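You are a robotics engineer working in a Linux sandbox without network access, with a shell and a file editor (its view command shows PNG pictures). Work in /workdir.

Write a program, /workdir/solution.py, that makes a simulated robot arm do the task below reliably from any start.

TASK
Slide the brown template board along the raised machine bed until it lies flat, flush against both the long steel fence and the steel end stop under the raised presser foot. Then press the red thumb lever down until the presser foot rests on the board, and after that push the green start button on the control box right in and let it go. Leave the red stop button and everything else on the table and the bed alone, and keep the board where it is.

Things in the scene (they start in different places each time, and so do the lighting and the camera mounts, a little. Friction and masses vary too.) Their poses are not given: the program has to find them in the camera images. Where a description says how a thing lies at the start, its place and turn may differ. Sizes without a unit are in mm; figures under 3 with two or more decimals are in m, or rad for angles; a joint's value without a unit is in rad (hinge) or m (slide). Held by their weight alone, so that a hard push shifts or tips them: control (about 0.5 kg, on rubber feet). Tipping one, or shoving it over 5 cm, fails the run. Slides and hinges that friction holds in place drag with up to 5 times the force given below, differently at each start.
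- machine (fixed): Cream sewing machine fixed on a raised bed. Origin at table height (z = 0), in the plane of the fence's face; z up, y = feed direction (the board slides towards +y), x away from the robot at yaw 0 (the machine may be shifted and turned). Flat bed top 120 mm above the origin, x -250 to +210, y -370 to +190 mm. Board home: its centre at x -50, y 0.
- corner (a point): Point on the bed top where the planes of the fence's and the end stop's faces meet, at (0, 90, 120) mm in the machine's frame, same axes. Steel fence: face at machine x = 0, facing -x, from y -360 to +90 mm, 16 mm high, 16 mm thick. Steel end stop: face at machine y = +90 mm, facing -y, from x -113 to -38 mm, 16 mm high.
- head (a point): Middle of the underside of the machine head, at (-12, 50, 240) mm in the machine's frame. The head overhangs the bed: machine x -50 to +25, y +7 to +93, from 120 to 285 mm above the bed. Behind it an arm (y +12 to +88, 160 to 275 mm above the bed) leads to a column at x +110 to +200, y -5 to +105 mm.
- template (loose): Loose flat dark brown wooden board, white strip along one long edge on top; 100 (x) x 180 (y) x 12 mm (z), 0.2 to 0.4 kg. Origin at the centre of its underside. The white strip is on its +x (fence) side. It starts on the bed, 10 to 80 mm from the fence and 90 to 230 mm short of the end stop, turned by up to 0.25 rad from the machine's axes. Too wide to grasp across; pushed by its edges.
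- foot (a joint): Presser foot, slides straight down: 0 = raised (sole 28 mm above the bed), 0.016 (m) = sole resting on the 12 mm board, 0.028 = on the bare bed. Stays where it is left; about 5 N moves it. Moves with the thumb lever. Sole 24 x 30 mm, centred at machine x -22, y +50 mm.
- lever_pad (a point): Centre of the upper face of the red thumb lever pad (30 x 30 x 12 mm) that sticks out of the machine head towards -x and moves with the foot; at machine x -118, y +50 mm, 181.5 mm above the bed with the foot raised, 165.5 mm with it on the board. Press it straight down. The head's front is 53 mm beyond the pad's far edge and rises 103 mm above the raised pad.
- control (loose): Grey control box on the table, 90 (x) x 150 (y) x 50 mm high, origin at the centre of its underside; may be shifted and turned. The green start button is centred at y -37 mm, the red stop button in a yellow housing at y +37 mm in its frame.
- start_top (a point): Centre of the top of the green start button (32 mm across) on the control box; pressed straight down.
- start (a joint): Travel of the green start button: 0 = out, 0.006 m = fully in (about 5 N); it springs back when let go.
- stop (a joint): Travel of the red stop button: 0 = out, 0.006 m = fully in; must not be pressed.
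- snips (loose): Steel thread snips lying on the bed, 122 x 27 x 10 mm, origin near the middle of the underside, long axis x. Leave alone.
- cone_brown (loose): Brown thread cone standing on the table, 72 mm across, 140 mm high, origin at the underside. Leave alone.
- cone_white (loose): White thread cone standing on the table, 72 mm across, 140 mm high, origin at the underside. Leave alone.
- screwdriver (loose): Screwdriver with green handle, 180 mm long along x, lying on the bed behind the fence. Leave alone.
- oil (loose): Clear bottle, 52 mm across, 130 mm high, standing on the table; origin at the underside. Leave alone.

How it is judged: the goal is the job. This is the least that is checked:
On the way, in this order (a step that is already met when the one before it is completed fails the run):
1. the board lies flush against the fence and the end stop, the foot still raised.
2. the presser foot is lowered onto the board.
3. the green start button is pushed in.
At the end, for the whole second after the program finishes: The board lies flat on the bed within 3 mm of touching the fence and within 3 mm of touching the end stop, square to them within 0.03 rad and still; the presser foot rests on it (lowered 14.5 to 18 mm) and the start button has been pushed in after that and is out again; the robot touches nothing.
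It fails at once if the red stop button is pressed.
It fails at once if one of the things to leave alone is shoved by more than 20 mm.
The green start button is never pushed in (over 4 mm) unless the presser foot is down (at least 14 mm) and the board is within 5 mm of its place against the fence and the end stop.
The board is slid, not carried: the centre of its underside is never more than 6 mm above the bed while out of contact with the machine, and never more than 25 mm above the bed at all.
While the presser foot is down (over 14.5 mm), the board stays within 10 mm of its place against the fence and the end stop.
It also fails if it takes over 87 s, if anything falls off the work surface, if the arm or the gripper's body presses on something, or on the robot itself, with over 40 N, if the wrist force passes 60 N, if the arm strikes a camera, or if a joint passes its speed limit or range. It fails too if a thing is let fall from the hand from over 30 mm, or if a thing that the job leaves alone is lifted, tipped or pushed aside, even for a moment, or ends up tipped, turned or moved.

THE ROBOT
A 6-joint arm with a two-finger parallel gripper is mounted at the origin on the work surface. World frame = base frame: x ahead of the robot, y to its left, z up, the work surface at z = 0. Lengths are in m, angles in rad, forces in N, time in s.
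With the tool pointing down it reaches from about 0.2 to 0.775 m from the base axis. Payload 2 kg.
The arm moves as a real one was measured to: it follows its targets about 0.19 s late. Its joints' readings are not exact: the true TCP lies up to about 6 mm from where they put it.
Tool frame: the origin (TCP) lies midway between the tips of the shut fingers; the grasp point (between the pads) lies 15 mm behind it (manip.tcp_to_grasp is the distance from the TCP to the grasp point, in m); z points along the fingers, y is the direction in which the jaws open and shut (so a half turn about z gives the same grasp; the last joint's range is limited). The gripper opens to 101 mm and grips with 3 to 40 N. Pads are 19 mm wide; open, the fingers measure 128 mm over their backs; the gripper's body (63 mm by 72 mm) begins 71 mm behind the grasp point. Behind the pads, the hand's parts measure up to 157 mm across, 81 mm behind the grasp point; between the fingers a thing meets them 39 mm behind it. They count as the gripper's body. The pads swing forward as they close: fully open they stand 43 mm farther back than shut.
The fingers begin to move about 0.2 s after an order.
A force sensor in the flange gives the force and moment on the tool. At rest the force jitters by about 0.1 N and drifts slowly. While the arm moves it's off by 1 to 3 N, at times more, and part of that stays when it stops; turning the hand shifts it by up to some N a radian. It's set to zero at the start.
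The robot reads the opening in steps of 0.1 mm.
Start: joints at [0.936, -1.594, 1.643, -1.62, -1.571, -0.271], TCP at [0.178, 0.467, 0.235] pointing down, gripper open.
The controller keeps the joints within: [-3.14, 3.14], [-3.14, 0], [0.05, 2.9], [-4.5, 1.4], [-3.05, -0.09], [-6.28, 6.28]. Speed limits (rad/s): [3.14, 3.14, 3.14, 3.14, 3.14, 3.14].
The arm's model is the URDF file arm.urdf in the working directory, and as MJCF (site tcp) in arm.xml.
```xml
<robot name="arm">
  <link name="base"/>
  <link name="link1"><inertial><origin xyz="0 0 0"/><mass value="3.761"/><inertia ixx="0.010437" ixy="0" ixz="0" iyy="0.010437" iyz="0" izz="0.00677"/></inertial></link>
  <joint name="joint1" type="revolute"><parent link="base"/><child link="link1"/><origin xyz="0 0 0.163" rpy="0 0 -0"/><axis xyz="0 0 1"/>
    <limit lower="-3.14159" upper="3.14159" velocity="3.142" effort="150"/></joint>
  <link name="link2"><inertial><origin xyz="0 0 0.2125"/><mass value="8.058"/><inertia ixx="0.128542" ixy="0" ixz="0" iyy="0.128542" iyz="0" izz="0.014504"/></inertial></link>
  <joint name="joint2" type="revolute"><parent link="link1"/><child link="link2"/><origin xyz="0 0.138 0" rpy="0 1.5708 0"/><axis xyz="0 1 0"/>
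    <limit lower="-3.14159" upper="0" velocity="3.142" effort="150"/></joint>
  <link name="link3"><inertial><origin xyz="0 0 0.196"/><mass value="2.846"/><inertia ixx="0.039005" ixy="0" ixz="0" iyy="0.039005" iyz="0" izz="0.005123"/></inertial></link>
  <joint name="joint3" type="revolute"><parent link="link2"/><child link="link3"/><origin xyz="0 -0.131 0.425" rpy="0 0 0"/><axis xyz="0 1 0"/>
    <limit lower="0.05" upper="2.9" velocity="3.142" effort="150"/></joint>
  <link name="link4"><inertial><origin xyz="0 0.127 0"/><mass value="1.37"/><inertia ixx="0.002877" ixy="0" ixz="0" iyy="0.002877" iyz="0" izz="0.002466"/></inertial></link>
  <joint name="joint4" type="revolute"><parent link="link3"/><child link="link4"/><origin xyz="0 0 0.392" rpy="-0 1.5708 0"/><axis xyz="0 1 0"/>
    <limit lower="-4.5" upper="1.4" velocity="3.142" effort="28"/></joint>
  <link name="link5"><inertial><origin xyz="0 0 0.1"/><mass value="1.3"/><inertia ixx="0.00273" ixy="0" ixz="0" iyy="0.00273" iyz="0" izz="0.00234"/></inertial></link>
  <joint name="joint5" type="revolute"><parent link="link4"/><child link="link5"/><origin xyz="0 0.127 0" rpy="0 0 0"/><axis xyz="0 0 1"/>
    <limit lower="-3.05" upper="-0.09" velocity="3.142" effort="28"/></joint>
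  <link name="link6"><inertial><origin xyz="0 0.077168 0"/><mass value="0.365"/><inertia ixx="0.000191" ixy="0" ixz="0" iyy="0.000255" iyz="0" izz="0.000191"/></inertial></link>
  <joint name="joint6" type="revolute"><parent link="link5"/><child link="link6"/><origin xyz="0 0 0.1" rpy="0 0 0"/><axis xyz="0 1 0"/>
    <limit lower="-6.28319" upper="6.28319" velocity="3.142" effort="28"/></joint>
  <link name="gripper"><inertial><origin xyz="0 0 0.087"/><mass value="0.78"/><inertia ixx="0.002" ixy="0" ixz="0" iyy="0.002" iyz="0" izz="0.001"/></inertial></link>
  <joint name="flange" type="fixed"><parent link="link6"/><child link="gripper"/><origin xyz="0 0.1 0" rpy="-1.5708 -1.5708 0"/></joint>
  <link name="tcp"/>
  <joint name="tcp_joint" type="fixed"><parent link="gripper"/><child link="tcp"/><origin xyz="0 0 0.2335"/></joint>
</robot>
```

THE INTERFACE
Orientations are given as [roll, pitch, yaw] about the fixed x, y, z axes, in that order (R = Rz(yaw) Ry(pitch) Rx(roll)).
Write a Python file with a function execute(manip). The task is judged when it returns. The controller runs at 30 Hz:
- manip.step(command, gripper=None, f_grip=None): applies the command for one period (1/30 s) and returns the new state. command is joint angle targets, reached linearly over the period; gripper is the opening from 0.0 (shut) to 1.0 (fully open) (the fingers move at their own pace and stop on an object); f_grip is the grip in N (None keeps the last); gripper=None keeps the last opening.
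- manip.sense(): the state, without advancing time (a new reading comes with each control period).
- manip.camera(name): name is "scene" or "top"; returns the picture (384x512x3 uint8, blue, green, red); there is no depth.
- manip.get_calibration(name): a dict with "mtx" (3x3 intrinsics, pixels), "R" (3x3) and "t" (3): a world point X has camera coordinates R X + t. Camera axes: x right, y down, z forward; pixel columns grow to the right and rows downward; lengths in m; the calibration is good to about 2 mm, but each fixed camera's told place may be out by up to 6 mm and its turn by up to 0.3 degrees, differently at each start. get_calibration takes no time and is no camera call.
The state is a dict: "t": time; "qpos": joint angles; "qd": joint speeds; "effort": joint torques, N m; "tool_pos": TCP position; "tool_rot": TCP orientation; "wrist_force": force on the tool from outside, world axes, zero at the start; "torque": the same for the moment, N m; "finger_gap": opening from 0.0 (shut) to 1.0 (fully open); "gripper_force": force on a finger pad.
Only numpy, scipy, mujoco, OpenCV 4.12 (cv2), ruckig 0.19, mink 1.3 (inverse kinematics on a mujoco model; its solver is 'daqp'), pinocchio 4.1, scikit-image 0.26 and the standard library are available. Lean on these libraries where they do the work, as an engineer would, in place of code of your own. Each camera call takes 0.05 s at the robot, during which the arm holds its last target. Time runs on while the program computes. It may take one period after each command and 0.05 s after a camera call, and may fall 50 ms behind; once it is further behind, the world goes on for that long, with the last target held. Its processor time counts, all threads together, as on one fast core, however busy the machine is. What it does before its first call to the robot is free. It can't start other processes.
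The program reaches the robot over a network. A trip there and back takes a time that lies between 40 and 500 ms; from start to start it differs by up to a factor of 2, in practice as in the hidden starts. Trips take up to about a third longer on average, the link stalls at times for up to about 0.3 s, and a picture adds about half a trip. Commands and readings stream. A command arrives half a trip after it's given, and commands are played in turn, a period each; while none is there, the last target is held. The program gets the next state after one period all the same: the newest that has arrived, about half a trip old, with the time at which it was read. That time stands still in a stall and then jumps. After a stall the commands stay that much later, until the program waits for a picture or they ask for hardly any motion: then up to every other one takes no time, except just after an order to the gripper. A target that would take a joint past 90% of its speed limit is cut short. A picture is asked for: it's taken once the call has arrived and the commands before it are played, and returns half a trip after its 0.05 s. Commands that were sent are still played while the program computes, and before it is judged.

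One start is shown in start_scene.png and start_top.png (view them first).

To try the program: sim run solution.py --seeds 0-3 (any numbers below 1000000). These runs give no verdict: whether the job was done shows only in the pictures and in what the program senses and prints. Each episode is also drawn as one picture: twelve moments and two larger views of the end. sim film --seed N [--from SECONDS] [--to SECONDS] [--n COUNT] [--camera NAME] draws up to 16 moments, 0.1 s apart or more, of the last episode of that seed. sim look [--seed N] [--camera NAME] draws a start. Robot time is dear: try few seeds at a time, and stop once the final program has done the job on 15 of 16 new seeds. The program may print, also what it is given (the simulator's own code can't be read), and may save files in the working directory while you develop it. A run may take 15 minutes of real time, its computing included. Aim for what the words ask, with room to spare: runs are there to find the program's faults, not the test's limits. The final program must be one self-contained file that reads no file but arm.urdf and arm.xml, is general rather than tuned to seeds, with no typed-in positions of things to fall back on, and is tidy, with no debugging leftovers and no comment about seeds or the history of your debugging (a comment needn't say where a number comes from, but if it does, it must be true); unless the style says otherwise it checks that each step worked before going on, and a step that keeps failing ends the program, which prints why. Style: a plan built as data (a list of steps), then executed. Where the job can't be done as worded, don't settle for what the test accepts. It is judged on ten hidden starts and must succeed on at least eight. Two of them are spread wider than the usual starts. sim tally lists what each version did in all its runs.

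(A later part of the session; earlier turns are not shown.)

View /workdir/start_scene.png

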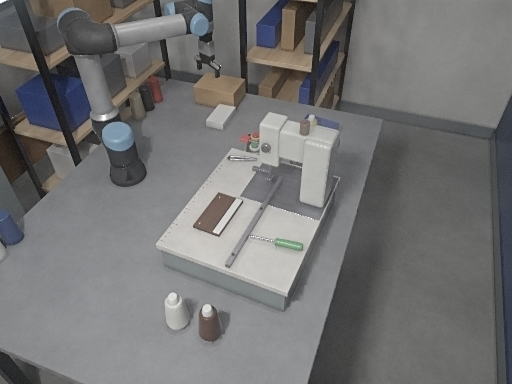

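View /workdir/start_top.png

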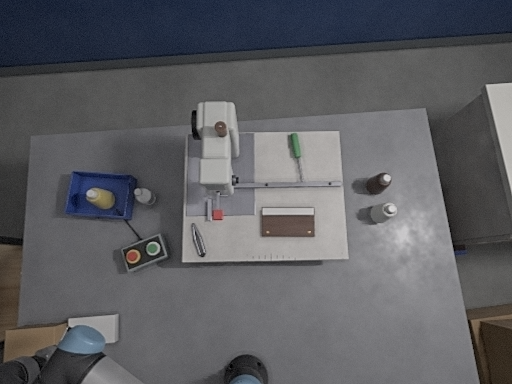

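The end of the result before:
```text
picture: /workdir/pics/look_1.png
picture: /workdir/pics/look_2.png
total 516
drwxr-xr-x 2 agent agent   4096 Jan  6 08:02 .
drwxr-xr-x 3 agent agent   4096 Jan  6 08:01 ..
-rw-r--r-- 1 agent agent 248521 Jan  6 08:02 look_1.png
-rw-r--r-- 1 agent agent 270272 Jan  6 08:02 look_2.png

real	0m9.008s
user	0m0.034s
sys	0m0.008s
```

```bash
cd /workdir; mkdir -p data; cat > grab.py <<'E'
import numpy as np, pickle, time
def execute(manip):
    d={}
    s=manip.sense(); print(s)
    for n in ('top','scene'):
        d[n]=[manip.camera(n) for _ in range(2)]; d[n+'_cal']=manip.get_calibration(n); print(manip.sense()['t'])
    print(d['top_cal'],d['scene_cal'])
    pickle.dump(d,open('/workdir/data/g_%d.pkl'%(time.time()*1000),'wb'))
E
time sim run grab.py --seeds 0-3; ls data pics
```

```bash
cd /workdir; for s in 3 4 5 6 7 8 9 10 11 12 13 14; do sim look --seed $s --camera top >/dev/null; cp pics/look_$s.png data/top_$s.png; done; python -c "
import cv2,numpy as np
im=[cv2.imread('data/top_%d.png'%s)[40:360,40:460] for s in range(3,15)]
cv2.imwrite('/tmp/a.png',np.vstack([np.hstack(im[i*4:i*4+4]) for i in range(3)]))"
```

View /tmp/a.png

```text
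seed 0: ran (1.91 s)
  peaks (forces smoothed over 0.04 s; joint_speed as a share of its limit): {'wrist_N': 0.02, 'joint_speed': 0.0}
  printed:
    {'t': 0.0, 'qpos': array([ 0.935676, -1.593912,  1.643448, -1.620288, -1.5708  , -0.271368]), 'qd': array([ 0.00130372, -0.00049606, -0.00247696, -0.00102392, -0.00166063,
           -0.00033195]), 'effort': array([ 7.49883243e-03, -2.15783892e+01, -2.24925025e+01, -2.39600407e+00,
            7.46575023e-04,  3.94646033e-03]), 'tool_pos': array([0.17789999, 0.46725146, 0.23497486]), 'tool_rot': array([-3.14158431e+00,  4.36892618e-05,  1.20704400e+00]), 'wrist_force': array([0., 0., 0.]), 'torque': array([-5.65933526e-05, -7.96286552e-04,  4.81682016e-04]), 'gripper_force': 0.0, 'finger_gap': 0.9997619047619049}
    0.25
    0.5833
    {'mtx': array([[346.77873065,   0.        , 256.13241194],
           [  0.        , 346.77873065, 188.70887652],
           [  0.        ,   0.        ,   1.        ]]), 'R': array([[-0.02540147, -0.99967479, -0.00225403],
           [-0.97744481,  0.02530936, -0.20966896],
           [ 0.20965782, -0.00312271, -0.97776983]]), 't': array([-0.06489468,  0.65179614,  1.1934048 ])} {'mtx': array([[430.91388232,   0.        , 253.51959614],
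           [  0.        , 430.91388232, 189.63092535],
           [  0.        ,   0.        ,   1.        ]]), 'R': array([[ 9.44227226e-01,  3.29294401e-01, -3.77752777e-04],
           [ 2.26666222e-01, -6.50779830e-01, -7.24643386e-01],
           [-2.38866844e-01,  6.84142390e-01, -6.89123951e-01]]), 't': array([-0.55653719, -0.04919229,  1.84084637])}
seed 1: ran (1.79 s)
  peaks (forces smoothed over 0.04 s; joint_speed as a share of its limit): {'wrist_N': 0.02, 'joint_speed': 0.0}
  printed:
    {'t': 0.0, 'qpos': array([ 0.9357  , -1.593888,  1.6434  , -1.620324, -1.570788, -0.271284]), 'qd': array([-0.00027672,  0.00061804, -0.00213988, -0.00016786,  0.00273722,
            0.0016622 ]), 'effort': array([ 9.61579417e-03, -2.15911904e+01, -2.24876708e+01, -2.39455432e+00,
            1.15341409e-02,  9.13243761e-03]), 'tool_pos': array([0.17790375, 0.4672828 , 0.23499049]), 'tool_rot': array([-3.14158883e+00, -1.73313191e-05,  1.20698400e+00]), 'wrist_force': array([0., 0., 0.]), 'torque': array([0.00922941, 0.00615259, 0.00347774]), 'gripper_force': 0.0, 'finger_gap': 0.9997619047619049}
    0.225
    0.4667
    {'mtx': array([[346.77873065,   0.        , 256.13241194],
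           [  0.        , 346.77873065, 188.70887652],
           [  0.        ,   0.        ,   1.        ]]), 'R': array([[-4.02671160e-02, -9.99153124e-01, -8.46138452e-03],
           [-9.75462112e-01,  4.11439925e-02, -2.16288788e-01],
           [ 2.16453754e-01, -4.55565712e-04, -9.76292766e-01]]), 't': array([-0.04134855,  0.64722059,  1.21425196])} {'mtx': array([[430.91388232,   0.        , 253.51959614],
           [  0.        , 430.91388232, 189.63092535],
           [  0.        ,   0.        ,   1.        ]]), 'R': array([[ 0.94410849,  0.32958799,  0.0055596 ],
           [ 0.22422624, -0.62975311, -0.74372953],
           [-0.24162315,  0.70340797, -0.66845754]]), 't': array([-0.5584318 , -0.04298698,  1.83222444])}
seed 2: ran (1.85 s)
  peaks (forces smoothed over 0.04 s; joint_speed as a share of its limit): {'wrist_N': 0.02, 'joint_speed': 0.0}
  printed:
    {'t': 0.0, 'qpos': array([ 0.935748, -1.593888,  1.643424, -1.620288, -1.570824, -0.27126 ]), 'qd': array([-0.00056172, -0.00080888,  0.00126508,  0.00075185,  0.00162982,
           -0.00201244]), 'effort': array([ 7.53390211e-03, -2.15997956e+01, -2.24928840e+01, -2.39619869e+00,
            1.63237890e-03, -6.99043595e-03]), 'tool_pos': array([0.17787884, 0.46726773, 0.23497509]), 'tool_rot': array([3.14157787e+00, 5.01208564e-05, 1.20700800e+00]), 'wrist_force': array([0., 0., 0.]), 'torque': array([-0.00014168,  0.00134083,  0.00101111]), 'gripper_force': 0.0, 'finger_gap': 0.9997619047619049}
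    0.2417
    0.5167
    {'mtx': array([[346.77873065,   0.        , 256.13241194],
           [  0.        , 346.77873065, 188.70887652],
           [  0.        ,   0.        ,   1.        ]]), 'R': array([[-0.10634798, -0.99432573,  0.00253987],
           [-0.97143716,  0.10335431, -0.21360649],
           [ 0.21213192, -0.02518394, -0.97691648]]), 't': array([-0.01379784,  0.65709373,  1.21974259])} {'mtx': array([[430.91388232,   0.        , 253.51959614],
           [  0.        , 430.91388232, 189.63092535],
           [  0.        ,   0.        ,   1.        ]]), 'R': array([[ 0.94645649,  0.3221648 , -0.02073554],
           [ 0.20853121, -0.65912844, -0.72254027],
           [-0.24644442,  0.67952892, -0.6910178 ]]), 't': array([-0.56197157, -0.05320693,  1.83448134])}
seed 3: ran (1.81 s)
  peaks (forces smoothed over 0.04 s; joint_speed as a share of its limit): {'wrist_N': 0.02, 'joint_speed': 0.0}
  printed:
    {'t': 0.0, 'qpos': array([ 0.935712, -1.593888,  1.6434  , -1.6203  , -1.570752, -0.271296]), 'qd': array([-9.38095505e-04,  1.35705721e-03,  6.18468745e-05,  1.20678557e-03,
           -2.06479720e-04, -1.47573805e-03]), 'effort': array([-6.36708739e-04, -2.16142531e+01, -2.24950833e+01, -2.38524649e+00,
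            6.23904201e-03, -1.35836549e-03]), 'tool_pos': array([0.17788373, 0.46728561, 0.23498809]), 'tool_rot': array([-3.14154772e+00, -3.85646859e-06,  1.20700800e+00]), 'wrist_force': array([0., 0., 0.]), 'torque': array([-0.00726581,  0.00113803,  0.00553891]), 'gripper_force': 0.0, 'finger_gap': 0.9997619047619049}
    0.2333
    0.4833
    {'mtx': array([[346.77873065,   0.        , 256.13241194],
           [  0.        , 346.77873065, 188.70887652],
           [  0.        ,   0.        ,   1.        ]]), 'R': array([[ 0.02304047, -0.99971622, -0.0060517 ],
           [-0.98281298, -0.02154105, -0.18334295],
           [ 0.18316056,  0.01017199, -0.98303039]]), 't': array([-0.06787837,  0.62797961,  1.23693495])} {'mtx': array([[430.91388232,   0.        , 253.51959614],
           [  0.        , 430.91388232, 189.63092535],
           [  0.        ,   0.        ,   1.        ]]), 'R': array([[ 0.94228179,  0.33480336, -0.00342682],
           [ 0.22851019, -0.65053996, -0.72427954],
           [-0.2447205 ,  0.68169236, -0.68949794]]), 't': array([-0.55917301, -0.07083332,  1.84623856])}
4 run
data:
g_1799222554112.pkl
g_1799222554596.pkl
g_1799222555225.pkl
g_1799222555314.pkl

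pics:
look_1.png
look_2.png

real	0m8.271s
user	0m0.047s
sys	0m0.004s
```

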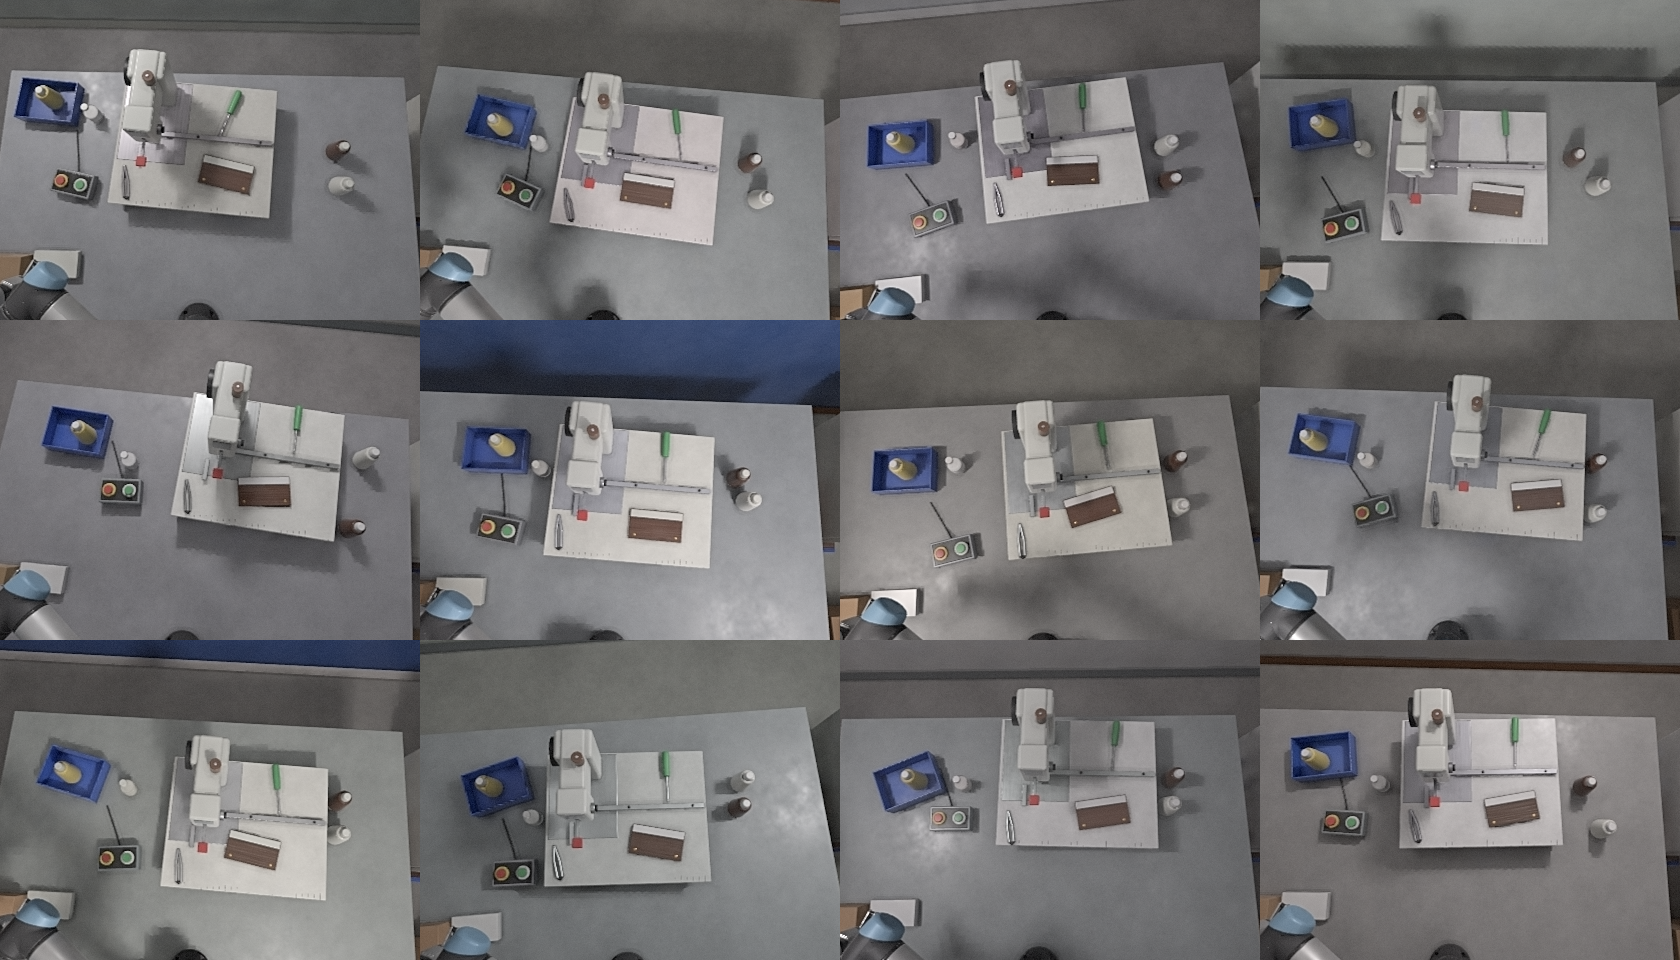

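```bash
cd /workdir; sed -i '/print/{s/; print(.*$//}' grab.py; sed -i '/^    print/d' grab.py; cat grab.py; sim run grab.py --seeds 4-19 | grep -c ran; ls data/*.pkl | wc -l
cat > load.py <<'E'
import pickle,glob
def load(): return [pickle.load(open(f,'rb')) for f in sorted(glob.glob('/workdir/data/g_*.pkl'))]
E
python -c "
import cv2,numpy as np
from load import load
D=load()
def rect(im,c,z,x0,x1,y0,y1,r):
    X,Y=np.meshgrid(np.arange(x1,x0,-r),np.arange(y1,y0,-r),indexing='ij')
    P=np.stack([X,Y,0*X+z],-1)@c['R'].T+c['t'];p=P@c['mtx'].T
    return cv2.remap(im,(p[...,0]/p[...,2]).astype('f'),(p[...,1]/p[...,2]).astype('f'),cv2.INTER_CUBIC)
for n in ('top','scene'): print(-D[0][n+'_cal']['R'].T@D[0][n+'_cal']['t'])
im=[rect(d['top'][0],d['top_cal'],.07,.3,.8,.1,.6,.0015) for d in D]
cv2.imwrite('/tmp/a.png',np.vstack([np.hstack(im[i*5:i*5+5]) for i in range(4)]))
im=[d['scene'][0][80:330,120:380] for d in D]
cv2.imwrite('/tmp/b.png',cv2.resize(np.vstack([np.hstack(im[i*5:i*5+5]) for i in range(4)]),None,fx=1.4,fy=1.4))
print(np.std(D[0]['top'][0].astype(float)-D[0]['top'][1]))
"
```

View /tmp/a.png

View /tmp/b.png

```text
import numpy as np, pickle, time
def execute(manip):
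    d={}
    s=manip.sense()
    for n in ('top','scene'):
        d[n]=[manip.camera(n) for _ in range(2)]; d[n+'_cal']=manip.get_calibration(n)
    pickle.dump(d,open('/workdir/data/g_%d.pkl'%(time.time()*1000),'wb'))
16
20
[ 0.36684478 -0.0673896   1.3251021 ]
[ 0.97956685 -1.13182005  1.19589821]
2.749475089361108
```

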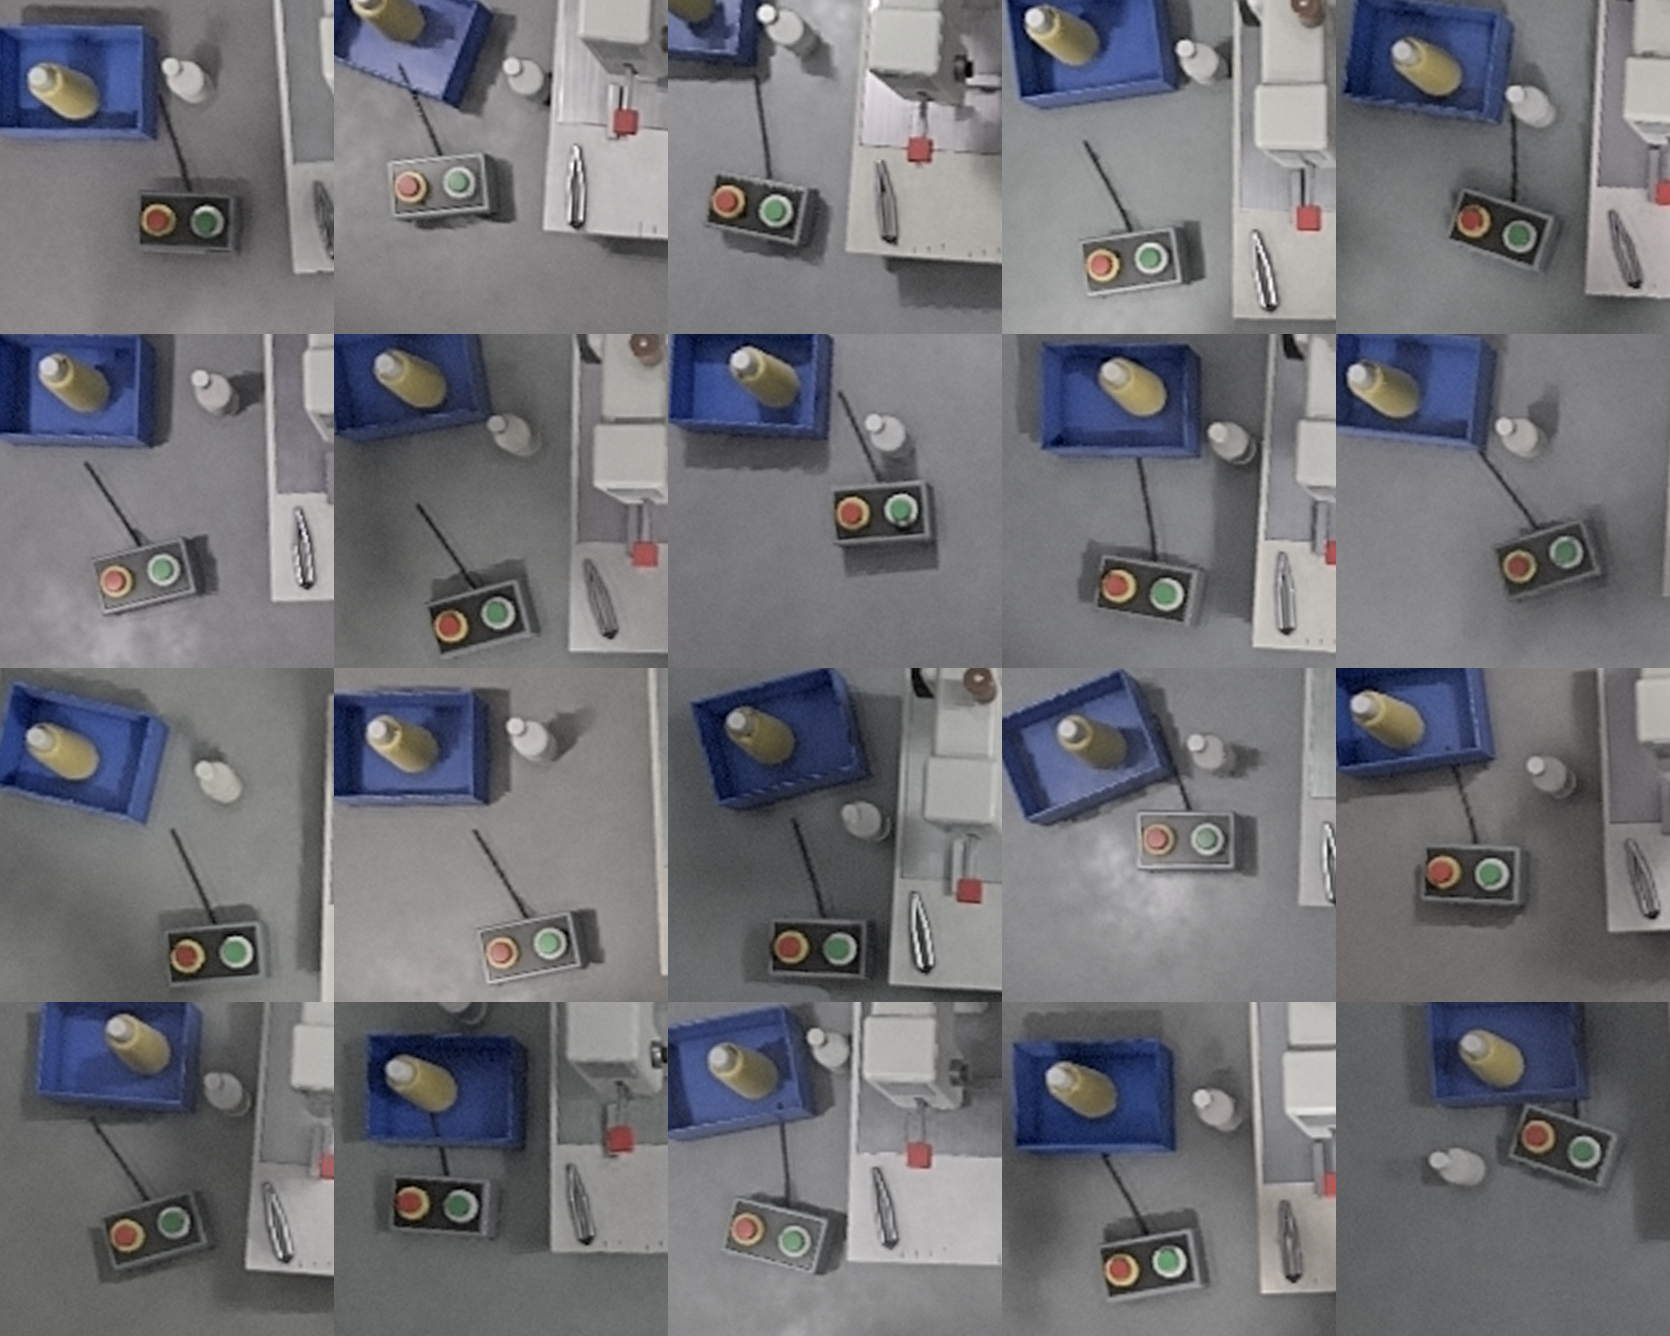

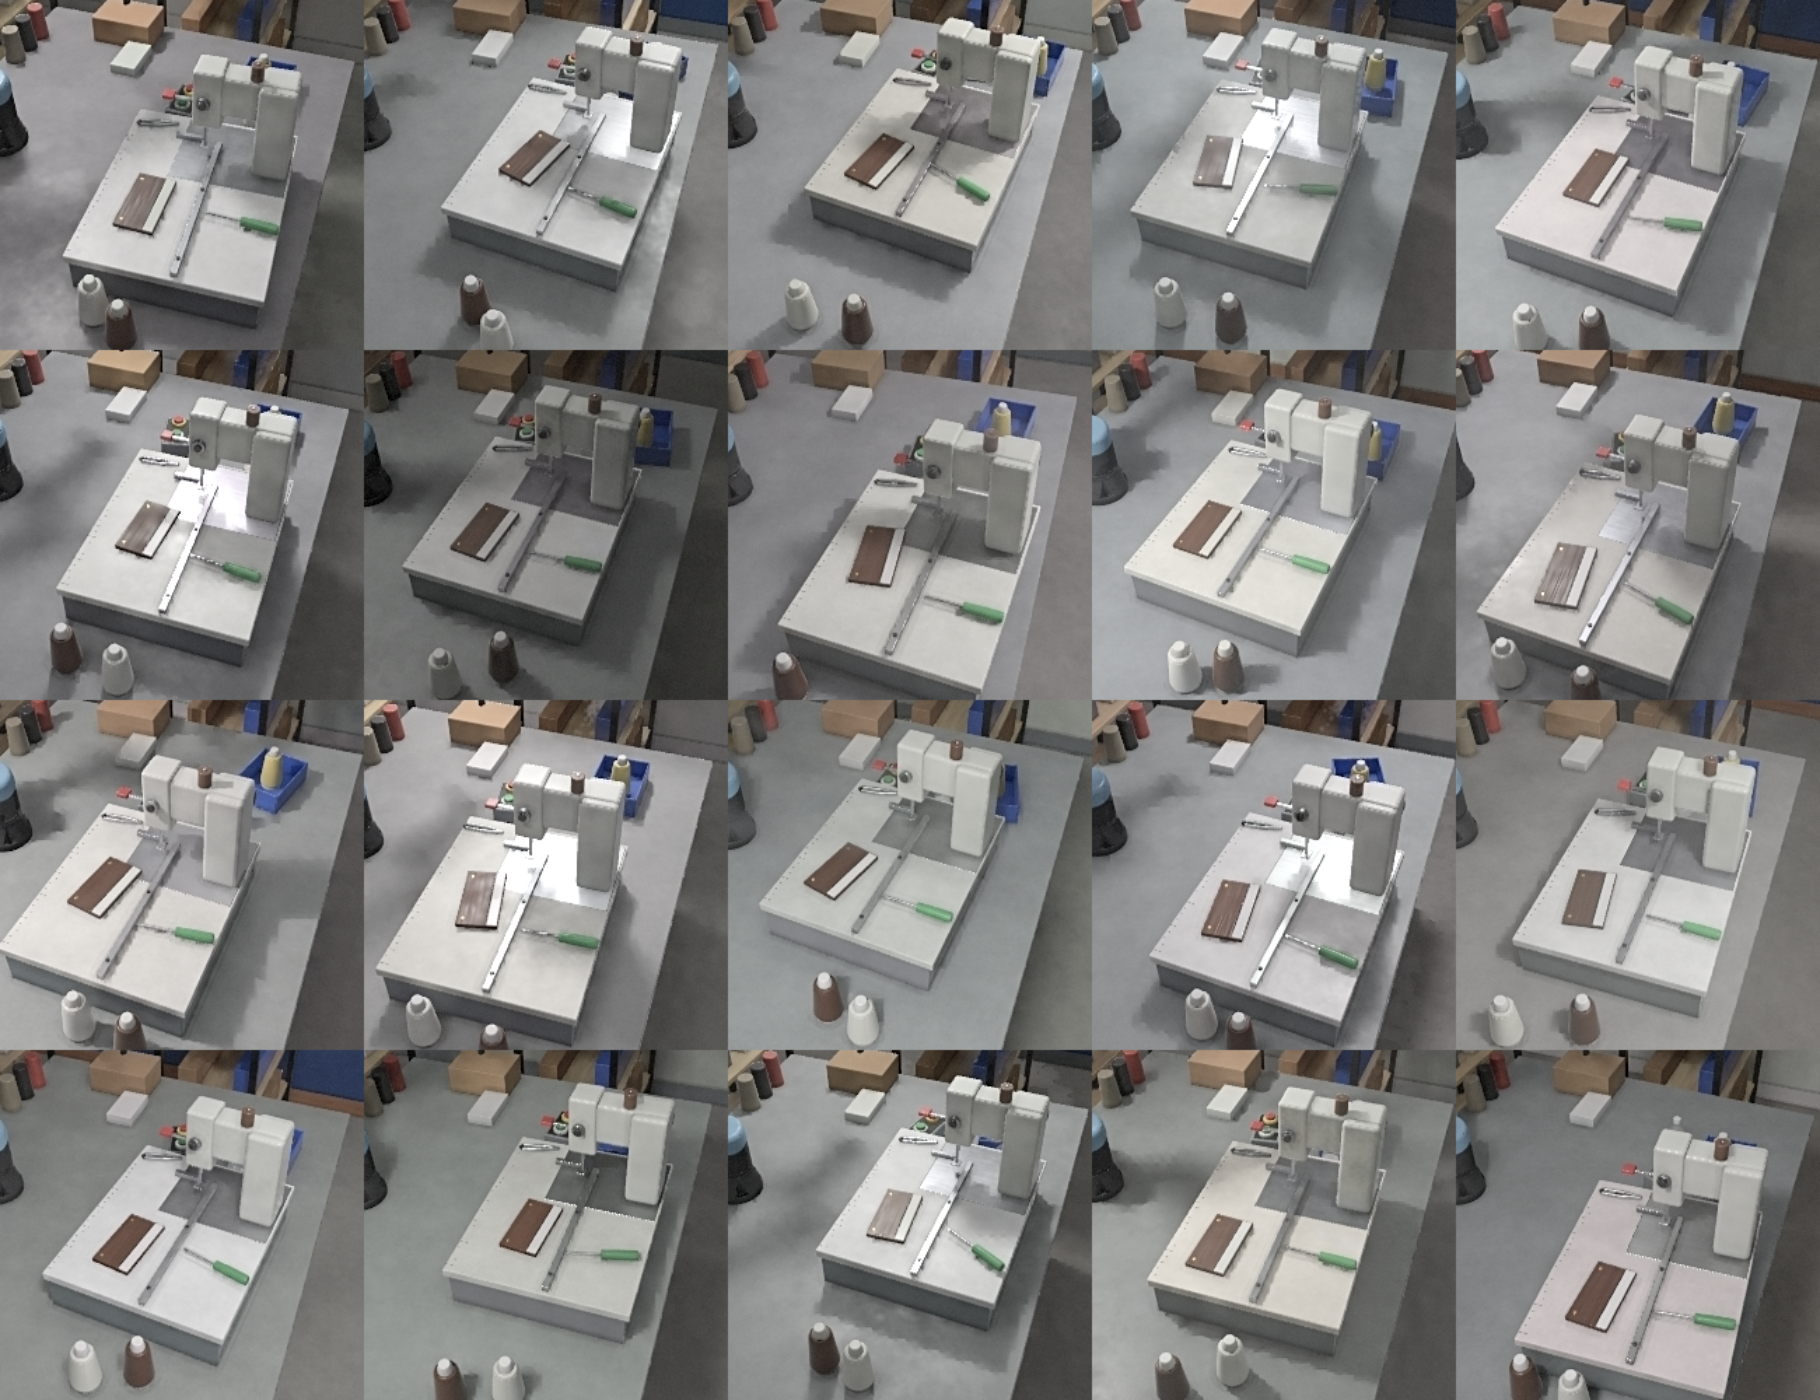

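```bash
cd /workdir; cat > percep.py <<'E'
from dataclasses import dataclass

import cv2
import numpy as np
from scipy import ndimage, optimize
from skimage.feature import peak_local_max

cv2.setNumThreads(1)

# Machine frame, m.
BED_Z = 0.120
BED = (-0.250, 0.210, -0.370, 0.190)
BOARD = (-0.050, 0.050, -0.090, 0.090)
BOARD_THICKNESS = 0.012
BOARD_HOME = np.array([-0.050, 0.0])
PAD_XY = np.array([-0.118, 0.050])
PAD_Z = BED_Z + 0.1815
BUTTON_SPACING = 0.074
BUTTON_Z = 0.072


class StepFailed(Exception):
    """A step did not have its intended effect."""


@dataclass(frozen=True)
class Pose:
    """A frame in the horizontal plane."""
    x: float
    y: float
    yaw: float

    @property
    def xy(self):
        return np.array([self.x, self.y])

    def turn(self, v):
        c, s = np.cos(self.yaw), np.sin(self.yaw)
        return np.asarray(v) @ np.array([[c, s], [-s, c]])

    def to_parent(self, p):
        return self.turn(p) + self.xy

    def to_local(self, p):
        return Pose(0, 0, -self.yaw).turn(np.asarray(p) - self.xy)


class View:
    """One calibrated picture, sampled at points on horizontal planes."""

    def __init__(self, image, calibration):
        self.K, self.R, self.t = (np.asarray(calibration[k], float) for k in ("mtx", "R", "t"))
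        self.eye = -self.R.T @ self.t
        b, g, r = cv2.split(np.float32(image))
        self.grey = (b + g + r) / 3
        # Colour differences are little affected by glare, which adds white.
        self.red = r - g
        self.green = g - (r + b) / 2

    def pixel(self, xy, z):
        xy = np.asarray(xy)
        points = np.concatenate([xy, np.broadcast_to(z, xy.shape[:-1])[..., None]], -1)
        p = (points @ self.R.T + self.t) @ self.K.T
        return p[..., :2] / p[..., 2:]

    def point(self, pixel, z):
        ray = self.R.T @ np.linalg.solve(self.K, [*pixel, 1.0])
        return (self.eye + ray * (z - self.eye[2]) / ray[2])[:2]

    def sample(self, channel, xy, z):
        p = self.pixel(xy, z)
        return ndimage.map_coordinates(channel, [p[..., 1], p[..., 0]], order=1, mode="nearest")


def spots(channel, threshold, count):
    """Centroids (column, row) of the strongest small patches of a colour."""
    smooth = cv2.GaussianBlur(channel, (0, 0), 2.0)
    found = []
    for row, col in peak_local_max(smooth, min_distance=8, threshold_abs=threshold, num_peaks=count):
        patch = channel[row - 8:row + 9, col - 8:col + 9]
        weight = np.clip(patch / smooth[row, col] - 0.4, 0, 0.4)
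        dr, dc = ndimage.center_of_mass(weight)
        found.append(np.array([col - 8 + dc, row - 8 + dr]))
    return found


def outline(rect, spacing):
    """Points along a rectangle's sides, short of its corners, and their outward normals."""
    x0, x1, y0, y1 = rect
    xs, ys = np.arange(x0 + 0.01, x1 - 0.009, spacing), np.arange(y0 + 0.01, y1 - 0.009, spacing)
    rows = [(x, y, nx, 0) for x, nx in ((x0, -1), (x1, 1)) for y in ys]
    rows += [(x, y, 0, ny) for y, ny in ((y0, -1), (y1, 1)) for x in xs]
    return np.hsplit(np.array(rows, float), 2)


def fit_edges(view, channel, pose, points, normals, z, reach):
    """Move a pose so that its outline lies where the channel falls off outwards.

    Returns the pose and the share of outline points that found their edge."""
    for span in (reach, 0.006):
        offsets = np.arange(-span, span + 1e-6, 0.0005)
        start, out = pose.to_parent(points), pose.turn(normals)
        profiles = view.sample(channel, start[:, None] + offsets[:, None] * out[:, None], np.reshape(z, (-1, 1)))
        fall = -ndimage.gaussian_filter1d(profiles, 4, axis=1, order=1, mode="nearest")
        edges = start + offsets[fall.argmax(1), None] * out

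        def misfit(p):
            return ((Pose(*p).to_local(edges) - points) * normals).sum(1)

        fit = optimize.least_squares(misfit, [pose.x, pose.y, pose.yaw], loss="cauchy", f_scale=0.0015)
        pose = Pose(*fit.x)
    return pose, np.mean(np.abs(fit.fun) < 0.003)


def find_machine(view):
    """The machine's pose: a red spot as the lever pad, with the bright bed in place around it."""
    points, normals = outline(BED, 0.015)

    def contrast(pose):
        inside, outside = (view.sample(view.grey, pose.to_parent(points + d * normals), BED_Z) for d in (-0.008, 0.008))
        return np.clip(inside - outside, -20, 20).mean()

    guesses = [Pose(*(view.point(spot, PAD_Z) - Pose(0, 0, yaw).turn(PAD_XY)), yaw)
               for spot in spots(view.red, 25, 5) for yaw in np.arange(-0.8, 0.8, 0.02)]
    if not guesses:
        raise StepFailed("the red lever pad is not in the picture")
    pose, share = fit_edges(view, view.grey, max(guesses, key=contrast), points, normals, BED_Z, 0.012)
    print('  bed',share,contrast(pose), min(np.round(1000*(pose.to_local(view.point(s,PAD_Z))-PAD_XY),1).tolist() for s in spots(view.red,25,5) if np.linalg.norm(pose.to_local(view.point(s,PAD_Z))-PAD_XY)<.02))
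    if share < 0.5:
        raise StepFailed("the outline of the machine bed was not found")
    return pose


def find_board(view, machine, ch='red'):
    """The board's pose in the machine's frame."""
    cell = 0.002
    grid = np.stack(np.meshgrid(np.arange(BED[0], 0, cell), np.arange(BED[2], BOARD[3], cell), indexing="ij"), -1)
    brown = view.sample(view.red, machine.to_parent(grid), BED_Z + BOARD_THICKNESS)
    brown = ndimage.gaussian_filter(brown - np.median(brown), 1.5)
    level = np.percentile(brown, 94)
    labels, count = ndimage.label(ndimage.binary_opening((brown > level / 2) , iterations=3))
    if count == 0:
        raise StepFailed("the board is not in the picture")
    blob = labels == 1 + np.argmax(np.bincount(labels.ravel())[1:])
    centre, size, degrees = cv2.minAreaRect(np.float32(grid[blob]))
    yaw = (np.radians(degrees) + np.pi / 4) % (np.pi / 2) - np.pi / 4
    # The white strip hides the brown on the fence side, so go by the other three sides.
    local = Pose(0, 0, yaw).to_local(grid[blob])
    centre = Pose(0, 0, yaw).turn(np.percentile(local, 1, axis=0) - [BOARD[0], BOARD[2]])
    pose = Pose(*machine.to_parent(centre), machine.yaw + yaw)
    points, normals = outline((BOARD[0], 0.025, BOARD[2], BOARD[3]), 0.005)
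    keep = normals[:, 0] <= 0
    points, normals = points[keep], normals[keep]
    facing = ((view.eye[:2] - pose.to_parent(points)) * pose.turn(normals)).sum(1) > 0
    z = np.where(facing, BED_Z, BED_Z + BOARD_THICKNESS)
    pose, share = fit_edges(view, view.red if ch=='red' else -view.grey, pose, points, normals, z, 0.010)
    print('  board',ch,round(level,1),round(share,2),np.round(size,3),np.round(1000*machine.to_local(pose.xy),1),round(pose.yaw-machine.yaw,3))
    return Pose(*machine.to_local(pose.xy), pose.yaw - machine.yaw)


def find_buttons(view):
    """Centres of the start and stop buttons: a green spot with a red one at the right distance."""
    pairs = [(view.point(g, BUTTON_Z), view.point(r, BUTTON_Z))
             for g in spots(view.green, 8, 8) for r in spots(view.red, 25, 5)]
    pairs=[p for p in pairs if abs(np.linalg.norm(p[0]-p[1])-BUTTON_SPACING)<0.008]
    print('  btn',[(np.round(p[0],3),round(np.linalg.norm(p[0]-p[1]),4), view.sample(view.green,p[0][None],BUTTON_Z),view.sample(view.red,p[1][None],BUTTON_Z)) for p in pairs])
    return pairs[0]
E
cat > tp.py <<'E'
from percep import *
from load import load
import time
ims=[]
for i,d in enumerate(load()):
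    t=time.process_time()
    v=View(np.mean(d['top'],0),d['top_cal']); print(i)
    m=find_machine(v); b=find_board(v,m); b2=find_board(v,m,'grey'); g,r=find_buttons(v)
    print('  ',np.round([m.x,m.y,m.yaw],3),time.process_time()-t)
    im=cv2.resize(d['top'][0],None,fx=3,fy=3,interpolation=cv2.INTER_CUBIC)
    def dots(p,z,c):
        for q in v.pixel(p,z): cv2.circle(im,tuple(int(round(a)) for a in q*3+1),1,c,-1)
    dots(m.to_parent(outline(BED,.02)[0]),BED_Z,(0,0,255)); dots(m.to_parent(b.to_parent(outline(BOARD,.01)[0])),.132,(0,255,0)); dots(np.array([g,r]),BUTTON_Z,(255,0,0))
    c=(v.pixel(m.to_parent([-.1,.05]),.12)*3).astype(int)
    ims.append(im[c[1]-220:c[1]+220,c[0]-380:c[0]+420])
cv2.imwrite('/tmp/a.png',np.vstack([np.hstack(ims[i:i+2]) for i in (0,10,12,18)]))
E
python tp.py
```

View /tmp/a.png

```text
0
  bed 0.9402985074626866 18.129868 [-0.2, -0.9]
  board red 13.2 1.0 [0.178 0.069] [-113.2 -169.8] -0.04
  board grey 13.2 1.0 [0.178 0.069] [-114.7 -169.8] -0.046
  btn [(array([0.468, 0.292]), np.float64(0.0734), array([26.415636], dtype=float32), array([67.881226], dtype=float32))]
   [ 0.652 -0.019  0.071] 0.156221202
1
  bed 0.9104477611940298 16.850437 [-0.5, 0.2]
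  board red 12.9 1.0 [0.181 0.072] [ -99.7 -133.3] -0.236
  board grey 12.9 1.0 [0.181 0.072] [-101.6 -133.6] -0.222
  btn [(array([0.527, 0.414]), np.float64(0.0742), array([23.410713], dtype=float32), array([51.688694], dtype=float32))]
   [ 0.688  0.067 -0.067] 0.12338852699999991
2
  bed 0.9328358208955224 16.580032 [-0.5, 0.6]
  board red 12.9 1.0 [0.176 0.073] [-112.5 -210. ] -0.137
  board grey 12.9 0.96 [0.176 0.073] [-115.3 -210.5] -0.152
  btn [(array([0.484, 0.441]), np.float64(0.0734), array([40.617905], dtype=float32), array([75.382576], dtype=float32))]
   [ 0.657  0.112 -0.071] 0.12526920799999997
3
  bed 0.9253731343283582 16.460203 [-0.8, -0.5]
  board red 15.0 1.0 [0.071 0.178] [-109.7 -145.7] 0.22
  board grey 15.0 1.0 [0.071 0.178] [-110.9 -146.6] 0.227
  btn [(array([0.414, 0.379]), np.float64(0.0737), array([34.97197], dtype=float32), array([75.76527], dtype=float32))]
   [ 0.574  0.051 -0.004] 0.12585267900000008
4
  bed 0.9253731343283582 17.9208 [-1.1, -2.4]
  board red 13.3 1.0 [0.175 0.067] [ -95.  -127.7] -0.023
  board grey 13.3 1.0 [0.175 0.067] [ -96.2 -127.7] -0.017
  btn [(array([0.446, 0.327]), np.float64(0.0731), array([31.415798], dtype=float32), array([71.68928], dtype=float32))]
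   [ 0.6    0.015 -0.053] 0.17994634599999992
5
  bed 0.9552238805970149 17.84194 [-0.5, -0.6]
  board red 14.2 0.98 [0.177 0.071] [-108.  -123.9] -0.091
  board grey 14.2 1.0 [0.177 0.071] [-109.  -124.6] -0.086
  btn [(array([0.448, 0.357]), np.float64(0.0734), array([31.642195], dtype=float32), array([63.048397], dtype=float32))]
   [0.653 0.001 0.026] 0.13984589299999994
6
  bed 0.9402985074626866 18.36851 [-0.7, 0.4]
  board red 11.1 0.98 [0.178 0.072] [-104.9 -196.2] -0.094
  board grey 11.1 1.0 [0.178 0.072] [-105.6 -195.8] -0.094
  btn [(array([0.382, 0.357]), np.float64(0.0733), array([37.55661], dtype=float32), array([80.49877], dtype=float32))]
   [ 0.575  0.042 -0.015] 0.11040888000000004
7
  bed 0.9253731343283582 18.09793 [-2.3, 0.3]
  board red 15.6 1.0 [0.074 0.178] [-117.9 -113.7] 0.171
  board grey 15.6 1.0 [0.074 0.178] [-121.2 -114.5] 0.14
  btn [(array([0.537, 0.252]), np.float64(0.0735), array([39.554306], dtype=float32), array([81.17824], dtype=float32))]
   [ 0.7   -0.119 -0.053] 0.1153514229999999
8
  bed 0.9253731343283582 18.02613 [-0.4, 0.2]
  board red 20.7 1.0 [0.178 0.07 ] [-121.6 -178.7] -0.005
  board grey 20.7 0.91 [0.178 0.07 ] [-122.8 -177.6] -0.013
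  btn [(array([0.41 , 0.356]), np.float64(0.0734), array([41.97512], dtype=float32), array([78.88162], dtype=float32))]
   [ 0.573  0.01  -0.058] 0.14933954000000016
9
  bed 0.9626865671641791 17.843845 [-0.6, -0.8]
  board red 11.7 0.96 [0.07  0.178] [-105.  -203.6] 0.163
  board grey 11.7 1.0 [0.07  0.178] [-105.6 -204.1] 0.168
  btn [(array([0.473, 0.257]), np.float64(0.0733), array([27.21974], dtype=float32), array([52.59269], dtype=float32))]
   [ 0.645 -0.1   -0.059] 0.1340785379999998
10
  bed 0.9552238805970149 18.19998 [0.1, -0.0]
  board red 15.7 1.0 [0.178 0.07 ] [-102.3 -113.5] -0.16
  board grey 15.7 1.0 [0.178 0.07 ] [-103.1 -112.6] -0.158
  btn [(array([0.374, 0.248]), np.float64(0.0735), array([41.18232], dtype=float32), array([63.18334], dtype=float32))]
   [ 0.533 -0.083 -0.025] 0.13427279999999975
11
  bed 0.9328358208955224 16.442022 [-1.2, 0.1]
  board red 16.4 1.0 [0.071 0.179] [ -95.2 -110.2] 0.205
  board grey 16.4 1.0 [0.071 0.179] [ -96.3 -110.9] 0.208
  btn [(array([0.388, 0.278]), np.float64(0.0729), array([33.90094], dtype=float32), array([56.703503], dtype=float32))]
   [ 0.599 -0.076  0.041] 0.12211770700000013
12
  bed 0.9328358208955224 16.838387 [-1.1, -1.7]
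  board red 15.8 1.0 [0.178 0.072] [-113.4 -191.5] -0.193
  board grey 15.8 0.84 [0.178 0.072] [-115.9 -189.9] -0.19
  btn [(array([0.379, 0.345]), np.float64(0.0731), array([33.41061], dtype=float32), array([63.97542], dtype=float32))]
   [ 0.567  0.055 -0.055] 0.11414069700000029
13
  bed 0.9328358208955224 16.363117 [-2.1, -0.0]
  board red 14.1 1.0 [0.071 0.179] [-129.4 -176.7] 0.16
  board grey 14.1 1.0 [0.071 0.179] [-130.8 -178. ] 0.163
  btn [(array([0.544, 0.293]), np.float64(0.0745), array([18.147982], dtype=float32), array([52.053864], dtype=float32))]
   [ 0.687 -0.051 -0.032] 0.14379163199999967
14
  bed 0.9477611940298507 17.491226 [-0.4, 0.6]
  board red 11.2 1.0 [0.071 0.178] [-121.1 -197.7] 0.153
  board grey 11.2 0.96 [0.071 0.178] [-126.  -197.5] 0.173
  btn [(array([0.492, 0.369]), np.float64(0.0731), array([37.693768], dtype=float32), array([77.64339], dtype=float32))]
   [0.662 0.002 0.041] 0.11080971499999981
15
  bed 0.917910447761194 17.253471 [0.2, -0.6]
  board red 12.3 0.98 [0.178 0.072] [-100.9 -202.3] -0.086
  board grey 12.3 1.0 [0.178 0.072] [-105.2 -201.9] -0.078
  btn [(array([0.47 , 0.343]), np.float64(0.0731), array([24.540157], dtype=float32), array([65.41035], dtype=float32))]
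   [ 0.635  0.014 -0.072] 0.1503918839999998
16
  bed 0.9253731343283582 18.397104 [-1.3, 0.4]
  board red 18.4 1.0 [0.179 0.072] [ -87.9 -172.3] -0.076
  board grey 18.4 0.98 [0.179 0.072] [ -89.6 -171.8] -0.079
  btn [(array([0.495, 0.414]), np.float64(0.0727), array([30.579899], dtype=float32), array([67.4151], dtype=float32))]
   [ 0.673  0.072 -0.   ] 0.11642650599999982
17
  bed 0.9402985074626866 17.702948 [-0.2, -1.2]
  board red 13.9 1.0 [0.071 0.178] [-107.2 -187.9] 0.091
  board grey 13.9 1.0 [0.071 0.178] [-108.9 -188.9] 0.092
  btn [(array([0.442, 0.413]), np.float64(0.0732), array([33.772095], dtype=float32), array([62.30633], dtype=float32))]
   [ 0.656  0.121 -0.027] 0.15064812400000038
18
  bed 0.9029850746268657 18.03297 [-0.6, -1.0]
  board red 14.5 1.0 [0.177 0.068] [-122.9 -217.2] -0.054
  board grey 14.5 1.0 [0.177 0.068] [-124.  -216.3] -0.056
  btn [(array([0.412, 0.352]), np.float64(0.0734), array([47.749832], dtype=float32), array([83.55886], dtype=float32))]
   [0.62  0.021 0.034] 0.14190769300000028
19
  bed 0.9402985074626866 18.462717 [-1.7, -0.3]
  board red 9.0 0.96 [0.177 0.069] [-102.3 -206.8] -0.099
  board grey 9.0 0.98 [0.177 0.069] [-104.5 -204.9] -0.084
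  btn [(array([0.576, 0.231]), np.float64(0.0724), array([29.105099], dtype=float32), array([61.157814], dtype=float32))]
   [ 0.709 -0.101  0.081] 0.18542511400000006
```

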